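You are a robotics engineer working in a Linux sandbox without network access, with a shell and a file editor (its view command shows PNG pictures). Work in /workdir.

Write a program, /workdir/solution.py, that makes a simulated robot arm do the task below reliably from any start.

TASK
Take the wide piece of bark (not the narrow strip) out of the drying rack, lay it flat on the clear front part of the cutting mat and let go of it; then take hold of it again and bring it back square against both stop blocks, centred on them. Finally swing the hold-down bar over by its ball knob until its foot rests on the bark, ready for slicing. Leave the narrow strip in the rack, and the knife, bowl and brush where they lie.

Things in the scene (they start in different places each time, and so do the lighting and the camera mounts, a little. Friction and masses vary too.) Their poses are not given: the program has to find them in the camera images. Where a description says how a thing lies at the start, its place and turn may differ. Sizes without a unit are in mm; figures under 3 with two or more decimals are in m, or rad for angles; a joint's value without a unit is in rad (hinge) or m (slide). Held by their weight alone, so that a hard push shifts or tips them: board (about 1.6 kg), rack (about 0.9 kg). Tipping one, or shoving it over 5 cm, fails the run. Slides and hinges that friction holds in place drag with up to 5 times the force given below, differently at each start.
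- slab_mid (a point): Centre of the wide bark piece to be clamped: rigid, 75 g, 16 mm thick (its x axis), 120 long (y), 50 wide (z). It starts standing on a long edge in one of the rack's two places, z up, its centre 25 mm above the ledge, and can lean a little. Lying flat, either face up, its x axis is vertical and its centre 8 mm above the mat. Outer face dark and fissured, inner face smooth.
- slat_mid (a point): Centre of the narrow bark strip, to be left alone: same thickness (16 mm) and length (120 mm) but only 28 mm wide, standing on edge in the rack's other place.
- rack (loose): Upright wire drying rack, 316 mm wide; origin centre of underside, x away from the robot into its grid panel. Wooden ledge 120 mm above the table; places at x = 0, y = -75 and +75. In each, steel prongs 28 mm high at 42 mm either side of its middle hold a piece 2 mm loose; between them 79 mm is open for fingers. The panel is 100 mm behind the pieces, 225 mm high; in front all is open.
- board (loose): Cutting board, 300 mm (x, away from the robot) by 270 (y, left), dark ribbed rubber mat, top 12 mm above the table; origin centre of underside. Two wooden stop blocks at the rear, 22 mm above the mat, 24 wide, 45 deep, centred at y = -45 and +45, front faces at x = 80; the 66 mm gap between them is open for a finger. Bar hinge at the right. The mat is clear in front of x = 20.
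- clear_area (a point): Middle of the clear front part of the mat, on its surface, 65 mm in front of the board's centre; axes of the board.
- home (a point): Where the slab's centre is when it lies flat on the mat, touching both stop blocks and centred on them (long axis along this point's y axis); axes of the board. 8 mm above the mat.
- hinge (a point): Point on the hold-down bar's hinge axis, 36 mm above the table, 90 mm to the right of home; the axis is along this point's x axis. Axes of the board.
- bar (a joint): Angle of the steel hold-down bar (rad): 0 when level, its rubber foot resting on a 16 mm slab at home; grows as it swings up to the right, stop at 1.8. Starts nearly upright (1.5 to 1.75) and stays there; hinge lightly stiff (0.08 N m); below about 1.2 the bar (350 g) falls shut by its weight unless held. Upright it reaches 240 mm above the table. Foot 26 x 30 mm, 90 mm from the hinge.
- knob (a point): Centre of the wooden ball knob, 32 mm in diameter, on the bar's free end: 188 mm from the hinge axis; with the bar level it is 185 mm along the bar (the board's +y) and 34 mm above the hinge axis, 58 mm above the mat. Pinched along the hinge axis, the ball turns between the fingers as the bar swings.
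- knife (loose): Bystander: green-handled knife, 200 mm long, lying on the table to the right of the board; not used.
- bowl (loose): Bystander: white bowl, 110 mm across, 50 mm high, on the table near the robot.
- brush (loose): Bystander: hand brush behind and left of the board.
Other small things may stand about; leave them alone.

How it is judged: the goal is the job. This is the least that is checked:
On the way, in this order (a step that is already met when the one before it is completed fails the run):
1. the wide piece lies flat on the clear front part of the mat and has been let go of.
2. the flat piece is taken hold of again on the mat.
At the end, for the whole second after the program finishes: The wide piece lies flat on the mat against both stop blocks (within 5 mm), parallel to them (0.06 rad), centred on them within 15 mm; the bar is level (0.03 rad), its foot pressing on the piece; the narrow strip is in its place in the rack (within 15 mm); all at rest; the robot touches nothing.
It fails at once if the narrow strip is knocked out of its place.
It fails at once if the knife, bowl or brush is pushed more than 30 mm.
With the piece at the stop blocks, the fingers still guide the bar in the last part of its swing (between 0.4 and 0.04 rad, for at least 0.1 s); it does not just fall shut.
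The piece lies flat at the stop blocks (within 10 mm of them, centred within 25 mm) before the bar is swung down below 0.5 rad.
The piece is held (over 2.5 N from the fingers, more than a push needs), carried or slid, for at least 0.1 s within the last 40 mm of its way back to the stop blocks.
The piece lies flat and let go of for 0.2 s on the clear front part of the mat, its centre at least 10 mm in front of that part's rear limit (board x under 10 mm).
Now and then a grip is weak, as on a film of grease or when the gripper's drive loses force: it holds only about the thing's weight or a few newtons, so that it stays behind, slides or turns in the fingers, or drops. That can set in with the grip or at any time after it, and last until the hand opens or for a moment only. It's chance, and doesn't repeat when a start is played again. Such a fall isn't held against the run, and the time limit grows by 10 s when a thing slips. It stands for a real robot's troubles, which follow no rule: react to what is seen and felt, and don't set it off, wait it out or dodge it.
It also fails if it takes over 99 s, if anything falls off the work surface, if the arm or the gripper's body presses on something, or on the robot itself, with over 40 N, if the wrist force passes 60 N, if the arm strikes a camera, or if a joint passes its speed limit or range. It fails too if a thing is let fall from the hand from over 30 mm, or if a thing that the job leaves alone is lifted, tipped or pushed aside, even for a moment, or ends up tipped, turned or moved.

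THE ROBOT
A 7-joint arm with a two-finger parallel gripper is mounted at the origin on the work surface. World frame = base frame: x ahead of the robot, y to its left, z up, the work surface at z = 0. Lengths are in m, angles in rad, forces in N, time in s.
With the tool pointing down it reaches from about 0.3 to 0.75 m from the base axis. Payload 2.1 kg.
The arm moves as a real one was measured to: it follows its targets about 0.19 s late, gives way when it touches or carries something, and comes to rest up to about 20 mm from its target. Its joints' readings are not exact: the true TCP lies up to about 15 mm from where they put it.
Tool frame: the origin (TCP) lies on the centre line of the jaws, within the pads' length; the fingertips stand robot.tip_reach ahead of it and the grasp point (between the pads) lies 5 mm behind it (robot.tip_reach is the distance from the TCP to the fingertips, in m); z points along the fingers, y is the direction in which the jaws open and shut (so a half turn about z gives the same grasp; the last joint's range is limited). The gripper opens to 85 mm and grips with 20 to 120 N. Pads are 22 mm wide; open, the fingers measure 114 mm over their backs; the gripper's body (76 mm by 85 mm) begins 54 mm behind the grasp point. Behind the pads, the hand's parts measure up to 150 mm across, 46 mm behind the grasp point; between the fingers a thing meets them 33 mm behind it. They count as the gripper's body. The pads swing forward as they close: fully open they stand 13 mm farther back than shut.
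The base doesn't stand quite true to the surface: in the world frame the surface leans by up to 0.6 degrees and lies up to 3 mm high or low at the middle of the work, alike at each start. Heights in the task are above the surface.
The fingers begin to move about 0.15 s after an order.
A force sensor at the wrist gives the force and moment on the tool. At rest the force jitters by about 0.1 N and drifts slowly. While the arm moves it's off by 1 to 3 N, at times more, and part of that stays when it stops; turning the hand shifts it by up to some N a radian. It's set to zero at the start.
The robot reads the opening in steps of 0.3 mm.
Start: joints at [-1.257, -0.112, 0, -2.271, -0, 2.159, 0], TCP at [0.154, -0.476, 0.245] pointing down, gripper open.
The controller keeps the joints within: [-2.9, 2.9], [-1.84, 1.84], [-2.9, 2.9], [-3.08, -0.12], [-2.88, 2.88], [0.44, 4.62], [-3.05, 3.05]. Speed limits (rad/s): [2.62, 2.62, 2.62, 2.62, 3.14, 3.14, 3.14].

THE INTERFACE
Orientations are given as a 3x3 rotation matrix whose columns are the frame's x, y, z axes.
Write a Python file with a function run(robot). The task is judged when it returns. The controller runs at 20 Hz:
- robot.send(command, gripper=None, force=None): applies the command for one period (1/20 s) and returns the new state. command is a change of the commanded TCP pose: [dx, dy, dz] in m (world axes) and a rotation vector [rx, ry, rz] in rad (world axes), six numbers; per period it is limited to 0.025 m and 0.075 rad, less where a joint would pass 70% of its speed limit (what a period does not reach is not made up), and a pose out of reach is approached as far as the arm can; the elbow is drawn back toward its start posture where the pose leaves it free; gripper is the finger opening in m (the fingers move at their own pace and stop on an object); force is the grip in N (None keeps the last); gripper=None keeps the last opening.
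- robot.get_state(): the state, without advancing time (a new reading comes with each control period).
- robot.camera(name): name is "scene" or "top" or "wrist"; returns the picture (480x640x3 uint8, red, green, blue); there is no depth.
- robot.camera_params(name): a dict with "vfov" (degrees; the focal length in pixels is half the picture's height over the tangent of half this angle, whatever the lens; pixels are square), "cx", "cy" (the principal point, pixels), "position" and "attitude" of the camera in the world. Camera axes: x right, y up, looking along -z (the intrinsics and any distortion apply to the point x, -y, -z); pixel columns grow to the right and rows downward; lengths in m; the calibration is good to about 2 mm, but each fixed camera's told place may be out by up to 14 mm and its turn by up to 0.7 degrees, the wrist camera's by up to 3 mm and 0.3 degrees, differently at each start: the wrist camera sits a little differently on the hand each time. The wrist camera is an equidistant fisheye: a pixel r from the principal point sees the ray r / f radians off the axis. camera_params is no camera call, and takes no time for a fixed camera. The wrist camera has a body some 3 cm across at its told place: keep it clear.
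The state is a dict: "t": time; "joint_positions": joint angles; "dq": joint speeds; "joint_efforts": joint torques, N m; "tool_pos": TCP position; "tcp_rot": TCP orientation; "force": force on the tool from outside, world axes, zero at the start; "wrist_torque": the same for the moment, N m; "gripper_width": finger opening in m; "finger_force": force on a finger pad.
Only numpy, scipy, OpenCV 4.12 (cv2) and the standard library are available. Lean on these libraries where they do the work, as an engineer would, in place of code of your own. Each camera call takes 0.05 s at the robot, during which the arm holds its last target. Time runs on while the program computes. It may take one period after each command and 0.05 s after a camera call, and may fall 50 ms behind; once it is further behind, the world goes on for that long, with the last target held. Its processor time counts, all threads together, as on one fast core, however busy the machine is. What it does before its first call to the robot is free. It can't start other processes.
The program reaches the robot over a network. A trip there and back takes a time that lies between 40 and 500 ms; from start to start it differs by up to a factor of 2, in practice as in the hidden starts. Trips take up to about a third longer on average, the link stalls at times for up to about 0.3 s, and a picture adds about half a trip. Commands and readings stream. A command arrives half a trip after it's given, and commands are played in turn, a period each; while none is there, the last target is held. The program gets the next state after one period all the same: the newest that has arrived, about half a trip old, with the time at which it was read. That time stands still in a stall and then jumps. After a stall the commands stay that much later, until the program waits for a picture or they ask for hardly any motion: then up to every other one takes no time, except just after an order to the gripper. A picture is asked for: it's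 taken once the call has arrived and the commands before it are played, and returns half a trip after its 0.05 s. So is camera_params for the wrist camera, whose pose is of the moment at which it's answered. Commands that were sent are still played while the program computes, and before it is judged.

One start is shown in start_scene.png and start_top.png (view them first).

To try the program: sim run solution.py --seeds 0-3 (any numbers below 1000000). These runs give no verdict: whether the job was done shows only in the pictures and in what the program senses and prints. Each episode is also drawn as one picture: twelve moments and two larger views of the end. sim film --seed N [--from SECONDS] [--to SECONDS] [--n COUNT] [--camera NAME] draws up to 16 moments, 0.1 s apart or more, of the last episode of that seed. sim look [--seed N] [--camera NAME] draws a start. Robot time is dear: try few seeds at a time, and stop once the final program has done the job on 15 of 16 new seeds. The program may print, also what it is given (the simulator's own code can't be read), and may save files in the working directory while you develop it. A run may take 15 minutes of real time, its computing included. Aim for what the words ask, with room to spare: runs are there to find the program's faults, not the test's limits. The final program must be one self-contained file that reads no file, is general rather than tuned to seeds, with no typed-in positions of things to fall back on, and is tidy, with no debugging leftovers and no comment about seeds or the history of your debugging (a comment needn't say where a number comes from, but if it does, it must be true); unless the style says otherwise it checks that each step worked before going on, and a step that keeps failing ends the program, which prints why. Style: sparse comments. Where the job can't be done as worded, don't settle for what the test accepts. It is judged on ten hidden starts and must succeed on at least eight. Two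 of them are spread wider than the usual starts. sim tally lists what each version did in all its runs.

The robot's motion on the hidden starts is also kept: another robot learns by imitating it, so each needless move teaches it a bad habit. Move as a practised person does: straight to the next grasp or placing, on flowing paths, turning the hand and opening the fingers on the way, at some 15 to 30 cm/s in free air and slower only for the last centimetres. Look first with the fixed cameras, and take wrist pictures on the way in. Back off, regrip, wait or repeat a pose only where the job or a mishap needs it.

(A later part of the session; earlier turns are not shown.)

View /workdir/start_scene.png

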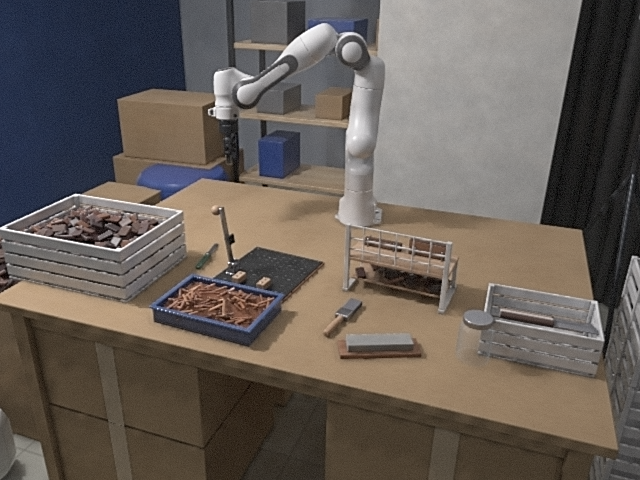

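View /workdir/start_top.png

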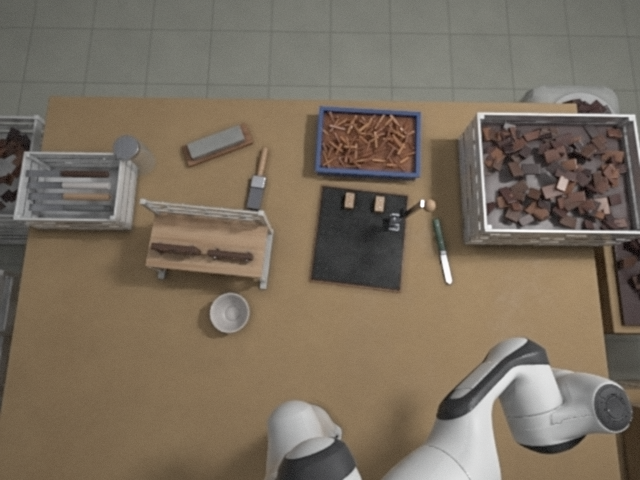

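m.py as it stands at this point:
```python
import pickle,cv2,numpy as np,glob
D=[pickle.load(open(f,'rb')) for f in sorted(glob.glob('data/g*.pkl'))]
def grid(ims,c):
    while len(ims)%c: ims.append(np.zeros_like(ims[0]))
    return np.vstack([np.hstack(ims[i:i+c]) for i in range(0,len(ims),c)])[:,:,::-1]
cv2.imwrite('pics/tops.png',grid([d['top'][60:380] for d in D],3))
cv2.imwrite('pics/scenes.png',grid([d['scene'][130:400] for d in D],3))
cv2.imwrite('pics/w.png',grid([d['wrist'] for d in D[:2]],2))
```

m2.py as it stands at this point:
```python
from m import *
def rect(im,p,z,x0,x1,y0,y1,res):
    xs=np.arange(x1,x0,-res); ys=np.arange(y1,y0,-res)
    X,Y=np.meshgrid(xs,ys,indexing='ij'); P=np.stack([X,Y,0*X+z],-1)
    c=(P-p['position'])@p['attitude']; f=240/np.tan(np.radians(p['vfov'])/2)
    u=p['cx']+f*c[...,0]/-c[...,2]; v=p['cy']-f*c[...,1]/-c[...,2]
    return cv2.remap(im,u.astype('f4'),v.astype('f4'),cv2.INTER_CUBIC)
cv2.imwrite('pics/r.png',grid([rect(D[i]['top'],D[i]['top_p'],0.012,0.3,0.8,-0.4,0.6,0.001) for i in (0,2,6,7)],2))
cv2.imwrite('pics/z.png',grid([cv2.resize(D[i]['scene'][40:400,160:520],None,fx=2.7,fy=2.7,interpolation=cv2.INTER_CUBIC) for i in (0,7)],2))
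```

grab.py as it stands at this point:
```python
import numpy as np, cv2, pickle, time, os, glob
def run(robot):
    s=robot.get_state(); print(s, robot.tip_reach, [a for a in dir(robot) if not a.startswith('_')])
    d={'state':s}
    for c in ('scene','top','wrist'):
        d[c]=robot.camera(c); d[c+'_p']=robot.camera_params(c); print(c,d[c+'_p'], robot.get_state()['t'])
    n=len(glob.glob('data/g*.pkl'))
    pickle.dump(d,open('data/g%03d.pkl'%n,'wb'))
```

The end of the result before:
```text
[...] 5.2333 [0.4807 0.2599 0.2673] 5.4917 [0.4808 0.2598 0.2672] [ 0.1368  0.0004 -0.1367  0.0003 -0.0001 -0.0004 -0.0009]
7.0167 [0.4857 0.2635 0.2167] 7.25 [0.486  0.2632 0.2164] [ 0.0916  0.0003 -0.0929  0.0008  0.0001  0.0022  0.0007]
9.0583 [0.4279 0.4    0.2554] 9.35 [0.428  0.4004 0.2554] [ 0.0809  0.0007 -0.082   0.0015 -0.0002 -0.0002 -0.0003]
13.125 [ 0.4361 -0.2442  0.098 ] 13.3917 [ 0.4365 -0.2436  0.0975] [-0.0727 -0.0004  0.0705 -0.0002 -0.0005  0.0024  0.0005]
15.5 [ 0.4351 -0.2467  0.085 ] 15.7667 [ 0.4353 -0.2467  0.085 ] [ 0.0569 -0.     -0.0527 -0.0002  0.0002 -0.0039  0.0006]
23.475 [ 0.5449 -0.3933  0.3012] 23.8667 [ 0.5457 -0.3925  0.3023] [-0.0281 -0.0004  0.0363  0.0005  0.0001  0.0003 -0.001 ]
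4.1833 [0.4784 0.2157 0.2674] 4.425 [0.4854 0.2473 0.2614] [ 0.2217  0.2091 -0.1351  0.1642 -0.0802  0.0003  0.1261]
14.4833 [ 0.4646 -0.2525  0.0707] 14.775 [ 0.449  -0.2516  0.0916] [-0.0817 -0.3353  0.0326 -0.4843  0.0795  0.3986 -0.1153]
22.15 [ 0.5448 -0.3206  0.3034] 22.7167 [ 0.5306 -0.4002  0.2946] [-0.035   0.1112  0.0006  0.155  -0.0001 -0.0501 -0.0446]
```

```bash
cd /workdir; cat > idf.py <<'E'
import sys,pickle
from lib import *
np.set_printoptions(precision=4)
DH=[(0,.333,0),(0,0,-90),(0,.316,90),(.0825,0,90),(-.0825,.384,-90),(0,0,90),(.088,0,90)]
def jac(q):
    p,R=np.zeros(3),np.eye(3);O=[];Z=[]
    for (a,d,al),t in zip(DH,q):
        p=p+R[:,0]*a;R=R@turn(x=np.radians(al));p=p+R[:,2]*d;R=R@turn(z=t);O.append(p);Z.append(R[:,2])
    p=p+R[:,2]*.2664;Z=np.array(Z)
    return np.vstack([np.cross(Z,p-np.array(O)).T,Z.T]),p,R
if __name__=='__main__':
  for n in map(int,sys.argv[1:]):
    d=pickle.load(open('data/r%03d.pkl'%n,'rb')); L=d['log'][:222 if n==0 else None]
    _,c,R=jac([-1.257,-.112,0,-2.271,0,2.159,0]); s0=d['pics'][0]['before']
    C=[];RR=[]
    for u,g,s in L: c=c+u[:3];R=turn(*u[3:])@R;C.append(c);RR.append(R)
    pi=[p['i'] for p in d['pics']]
    best=[]
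    for lag in (5,6,7):
      A=[];b=[];W=np.array([1,1,1,.25,.25,.25])
      for i in range(10,len(L)):
        s=L[i][2];dq=s['dq']
        if any(0<=i-k<9 for k in pi) or abs(s['force'][2])>3 or s['t']==L[i-1][2]['t']: continue
        J,_,_=jac(s['joint_positions']); v=J@dq
        if norm(v*W)>.13 or norm(v*W)<.008: continue
        e=np.r_[s['tool_pos']-C[i-lag],rotvec(s['tcp_rot'],RR[i-lag])]
        A.append(W[:,None]*np.c_[-J*np.tanh(dq/.01),J,-J*dq]);b.append(e*W)
      A=np.vstack(A);b=np.concatenate(b);x=np.linalg.lstsq(np.vstack([A,.2*np.eye(21)*np.r_[[.2]*7,[1]*7,[.1]*7]]),np.r_[b,np.zeros(21)],rcond=None)[0]
      print(n,lag,len(b)//6,'fric',x[:7],'\n   bias',x[7:14],'\n   visc',x[14:],'rms',b.reshape(-1,6).std(0),(b-A@x).reshape(-1,6).std(0))
E
python3 idf.py 0 1; python3 - <<'E'
import pickle,numpy as np
from idf import *
d=pickle.load(open('data/r001.pkl','rb'));q0=np.array([-1.257,-.112,0,-2.271,0,2.159,0])
for u,g,s in d['log'][20::25]:
    J=jac(s['joint_positions'])[0];n=np.linalg.svd(J)[2][-1];n*=np.sign(n[0]);print('%.1f'%s['t'],round(n@s['dq'],3),round(n@(q0-s['joint_positions']),3),n)
E
```

```text
0 5 35 fric [0.0025 0.0067 0.013  0.0054 0.016  0.0162 0.023 ] 
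   bias [-0.0028  0.011   0.0002 -0.0088  0.0026  0.0134 -0.0055] 
   visc [ 0.0717  0.1332  0.0037  0.1182 -0.0167  0.1482  0.0567] rms [0.0021 0.0066 0.0078 0.0022 0.0026 0.002 ] [0.0027 0.0024 0.0021 0.0023 0.0017 0.0021]
0 6 35 fric [0.0006 0.0054 0.012  0.0049 0.0139 0.0141 0.0199] 
   bias [-0.0024  0.0068 -0.0006 -0.0109  0.0035  0.0122 -0.0069] 
   visc [ 0.0316  0.0887 -0.0394  0.0758 -0.0394  0.1031  0.0232] rms [0.0024 0.0043 0.0053 0.0022 0.0026 0.0022] [0.0026 0.002  0.0014 0.0024 0.0017 0.0018]
0 7 35 fric [-0.0005  0.0045  0.0113  0.0045  0.0119  0.0125  0.0169] 
   bias [-0.0024  0.0036 -0.0007 -0.0127  0.0043  0.0115 -0.0079] 
   visc [-0.0114  0.0391 -0.0813  0.0275 -0.0698  0.0538 -0.0135] rms [0.0032 0.0027 0.0028 0.0022 0.0026 0.0024] [0.0025 0.0018 0.0013 0.0024 0.0017 0.0017]
1 5 161 fric [0.0123 0.0104 0.0087 0.0094 0.0119 0.0077 0.0243] 
   bias [-0.0189  0.0108  0.0183 -0.0056 -0.0182  0.0102  0.009 ] 
   visc [0.0694 0.1195 0.1255 0.1347 0.081  0.1838 0.0772] rms [0.0056 0.0086 0.0092 0.0021 0.0029 0.0044] [0.0036 0.0055 0.0046 0.0019 0.0027 0.0022]
1 6 161 fric [0.0111 0.0093 0.0077 0.0085 0.0118 0.0076 0.0236] 
   bias [-0.0149  0.0087  0.0142 -0.0065 -0.0161  0.0092  0.008 ] 
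   visc [0.0269 0.068  0.0828 0.083  0.0413 0.1243 0.0369] rms [0.0049 0.0069 0.0066 0.002  0.0026 0.0043] [0.0033 0.0047 0.0037 0.0019 0.0026 0.0021]
1 7 161 fric [0.01   0.0084 0.0067 0.0078 0.0119 0.0073 0.023 ] 
   bias [-0.0113  0.0071  0.0106 -0.0074 -0.0144  0.0083  0.0072] 
   visc [-0.0153  0.0161  0.0398  0.031  -0.0058  0.0681 -0.0063] rms [0.0045 0.0054 0.0048 0.0019 0.0025 0.0041] [0.0031 0.004  0.0035 0.0019 0.0027 0.0021]
1.7 0.057 -0.024 [ 0.7001  0.0197 -0.6719 -0.0013 -0.1896  0.0053  0.1484]
2.9 0.247 -0.239 [ 0.6797  0.1157 -0.615  -0.0104 -0.2942  0.0438  0.2403]
4.2 0.324 -0.39 [ 0.7118  0.0371 -0.6956 -0.0007 -0.0717  0.0027  0.0536]
5.6 0.231 -0.31 [ 0.6717 -0.0651 -0.6929 -0.0039  0.2082  0.014  -0.1447]
6.9 0.14 -0.557 [ 0.6759 -0.0395 -0.6933 -0.0035  0.2026  0.0123 -0.1406]
8.2 0.093 -0.849 [ 0.6942 -0.0142 -0.7087 -0.0007  0.1023  0.0024 -0.0719]
9.4 -0.043 -1.219 [ 0.7148 -0.0097 -0.6867  0.     -0.1025 -0.0002  0.0835]
10.7 -0.082 -0.807 [ 0.6714  0.037  -0.7226 -0.0024  0.1208  0.0103 -0.1047]
11.9 -0.077 -0.424 [ 0.6038  0.0626 -0.6738 -0.0055  0.339   0.0232 -0.249 ]
13.2 -0.051 -0.323 [ 0.5983  0.0473 -0.665  -0.0056  0.3609  0.0231 -0.2584]
14.4 -0.078 -0.324 [ 0.6265  0.0305 -0.6588 -0.0046  0.3413  0.0177 -0.2359]
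16.0 -0.025 -0.233 [ 0.6423  0.0109 -0.5929  0.002   0.395  -0.005  -0.2824]
17.2 -0.011 -0.2 [ 0.6388  0.0074 -0.5893  0.0021  0.4023 -0.005  -0.2876]
18.5 -0.015 -0.1 [ 0.5836  0.0063 -0.5693  0.0025  0.4781 -0.0068 -0.3265]
19.7 -0.01 -0.082 [ 0.5627  0.0046 -0.5746  0.0023  0.4966 -0.0069 -0.3263]
20.9 -0.001 -0.092 [ 0.5639  0.0047 -0.5866  0.0018  0.4875 -0.0056 -0.3164]
22.1 -0.027 -0.411 [ 0.6559  0.0072 -0.726   0.0003  0.1737 -0.001  -0.1118]
23.9 -0.017 -0.225 [ 0.5722  0.0197 -0.7126  0.0013  0.3522 -0.0047 -0.2009]
25.2 -0.024 -0.174 [ 0.563   0.0139 -0.701   0.0015  0.3807 -0.0056 -0.2154]
26.4 -0.01 -0.164 [ 0.5732  0.0096 -0.7015  0.0015  0.3669 -0.0057 -0.2112]
```

```bash
cd /workdir; sed -i "s/for c in ('scene','top','wrist')/for c in ('scene','top')/; s/; print(s, robot.*//; s/; print(c,d.*//" grab.py; sim run grab.py --seeds 12-39 | grep -c ran; cat > t5.py <<'E'
from m import D,grid as gg
from lib import *
ims=[]
def feats(rgb):
    o=cv2.morphologyEx(rgb,cv2.MORPH_OPEN,np.ones((5,5)))
    g=o[...,1]; dark=np.clip(1-g/np.percentile(g,70),0,.4)
    b=cv2.GaussianBlur(rgb,None,1); red=(b[...,0]-2*b[...,1]+b[...,2])/(b[...,0]+10); red=cv2.morphologyEx(red,cv2.MORPH_CLOSE,np.ones((5,5))); red=np.clip(red-np.median(red),0,.1)*4
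    return dark,red,(dark+red)/2
for i,d in enumerate(D):
    v=View(d['top'],d['top_p']); b=find_board(v); rack=find_rack(v); scene=View(d['scene'],d['scene_p'])
    face = Frame(rack([0, 0, LEDGE_Z + STANDING[2]]), rack.rot @ turn(y=-np.pi / 2)); out=[]
    for k in range(3):
      s=[]
      for y in (-.075,.075):
        def pattern(p, cell):
            pieces = box(p, [0, y, 0], (0.027, 0.061), cell) + box(p, [-0.011, -y, 0], (0.016, 0.061), cell)
            return contrast(pieces, 1 - pieces)
        s.append(match(scene, face, (0.05, 0.07), (0.042, 0.15), 0.003, [0], lambda c:feats(c)[k], pattern)[0])
      out.append(round((s[1]-s[0])/max(s),2))
    print(i,b.pos[:2],round(b.yaw,2),rack.pos[:2],round(rack.yaw,2),out)
    im=scene.sample(scene.project(face(grid(.06,.2,.0013))))[::-1].astype('u1').copy(); cv2.putText(im,str(i)+('R' if out[2]>0 else 'L'),(2,14),0,.55,(0,255,0),2); ims.append(im)
cv2.imwrite('pics/r.png',gg(ims,5))
E
python3 t5.py
```

View /workdir/pics/r.png

```text
28
0 [ 0.5059 -0.2543] -0.15 [0.46  0.335] 0.4 [-0.42, -0.4, -0.46]
1 [ 0.4795 -0.1475] 0.08 [0.455 0.31 ] -0.45 [0.29, 0.08, 0.33]
2 [ 0.5927 -0.1904] -0.13 [0.445 0.165] -0.05 [-0.43, -0.5, -0.48]
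3 [ 0.5887 -0.1293] -0.07 [0.59 0.25] 0.1 [0.42, 0.42, 0.49]
4 [ 0.5072 -0.1724] 0.13 [0.5  0.23] 0.1 [-0.49, -0.55, -0.62]
5 [ 0.4838 -0.1558] 0.02 [0.59  0.265] -0.05 [-0.33, -0.2, -0.4]
6 [ 0.5195 -0.1854] -0.04 [0.415 0.31 ] 0.4 [0.33, 0.58, 0.49]
7 [ 0.4993 -0.109 ] 0.08 [0.585 0.28 ] -0.45 [-0.3, -0.33, -0.46]
8 [ 0.4993 -0.1958] -0.08 [0.555 0.165] -0.2 [0.06, 0.26, 0.28]
9 [ 0.5457 -0.1215] 0.08 [0.5  0.24] -0.25 [0.42, 0.39, 0.52]
10 [ 0.509  -0.1138] -0.04 [0.475 0.27 ] 0.15 [-0.52, -0.52, -0.63]
11 [ 0.5401 -0.2552] -0.14 [0.445 0.365] 0.25 [-0.46, -0.5, -0.54]
12 [ 0.5639 -0.1583] 0.1 [0.4   0.275] -0.35 [-0.29, -0.11, -0.41]
13 [ 0.4698 -0.1826] -0.12 [0.405 0.3  ] 0.1 [-0.47, -0.47, -0.53]
14 [ 0.5218 -0.119 ] 0.07 [0.61 0.32] 0.05 [0.44, 0.34, 0.5]
15 [ 0.5789 -0.0671] 0.08 [0.615 0.32 ] 0.3 [-0.3, -0.29, -0.39]
16 [ 0.532  -0.0852] -0.05 [0.525 0.305] 0.25 [-0.46, -0.5, -0.52]
17 [ 0.5848 -0.1558] -0.13 [0.425 0.21 ] -0.4 [0.17, 0.11, 0.13]
18 [ 0.5296 -0.1013] -0.05 [0.375 0.425] 0.3 [-0.3, -0.56, -0.47]
19 [ 0.5492 -0.1364] -0.13 [0.545 0.26 ] 0.15 [0.43, 0.55, 0.49]
20 [ 0.47   -0.2757] 0.0 [0.605 0.215] -0.15 [0.3, 0.14, 0.39]
21 [ 0.5142 -0.2496] -0.08 [0.545 0.21 ] -0.35 [0.33, 0.25, 0.31]
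22 [ 0.4997 -0.167 ] -0.13 [0.505 0.18 ] -0.1 [0.32, 0.26, 0.4]
23 [ 0.5169 -0.097 ] 0.04 [0.535 0.255] -0.1 [-0.32, -0.12, -0.4]
24 [ 0.5534 -0.1974] 0.01 [0.46  0.305] -0.25 [0.37, 0.19, 0.43]
25 [ 0.5383 -0.2555] -0.03 [0.405 0.34 ] -0.3 [-0.4, -0.54, -0.49]
26 [ 0.3905 -0.2334] 0.05 [0.455 0.31 ] 0.35 [-0.43, -0.3, -0.54]
27 [ 0.5282 -0.2587] -0.06 [0.445 0.155] -0.1 [0.11, 0.25, 0.29]
28 [ 0.5729 -0.0863] -0.13 [0.39  0.375] 0.55 [-0.41, -0.4, -0.47]
29 [ 0.5024 -0.1549] -0.06 [0.41 0.22] -0.55 [0.33, 0.36, 0.38]
30 [ 0.5542 -0.156 ] -0.01 [0.44 0.24] -0.05 [-0.58, -0.37, -0.59]
31 [ 0.5118 -0.243 ] -0.08 [0.435 0.32 ] -0.2 [-0.49, -0.48, -0.55]
32 [ 0.4882 -0.1752] 0.09 [0.4   0.345] -0.2 [0.38, 0.42, 0.44]
33 [ 0.4756 -0.2313] -0.08 [0.56 0.22] -0.65 [0.5, 0.66, 0.59]
34 [ 0.5995 -0.163 ] 0.05 [0.41  0.365] 0.2 [-0.39, -0.51, -0.45]
35 [ 0.454  -0.2452] 0.13 [0.575 0.23 ] -0.2 [-0.25, -0.24, -0.44]
36 [ 0.4008 -0.2572] -0.04 [0.545 0.225] -0.4 [0.38, 0.29, 0.36]
37 [ 0.5608 -0.1148] 0.14 [0.485 0.245] 0.05 [-0.48, -0.52, -0.55]
38 [ 0.466  -0.2281] 0.03 [0.425 0.24 ] -0.35 [0.14, 0.27, 0.29]
39 [ 0.4844 -0.0972] -0.06 [0.455 0.34 ] 0.55 [-0.4, -0.5, -0.46]
```

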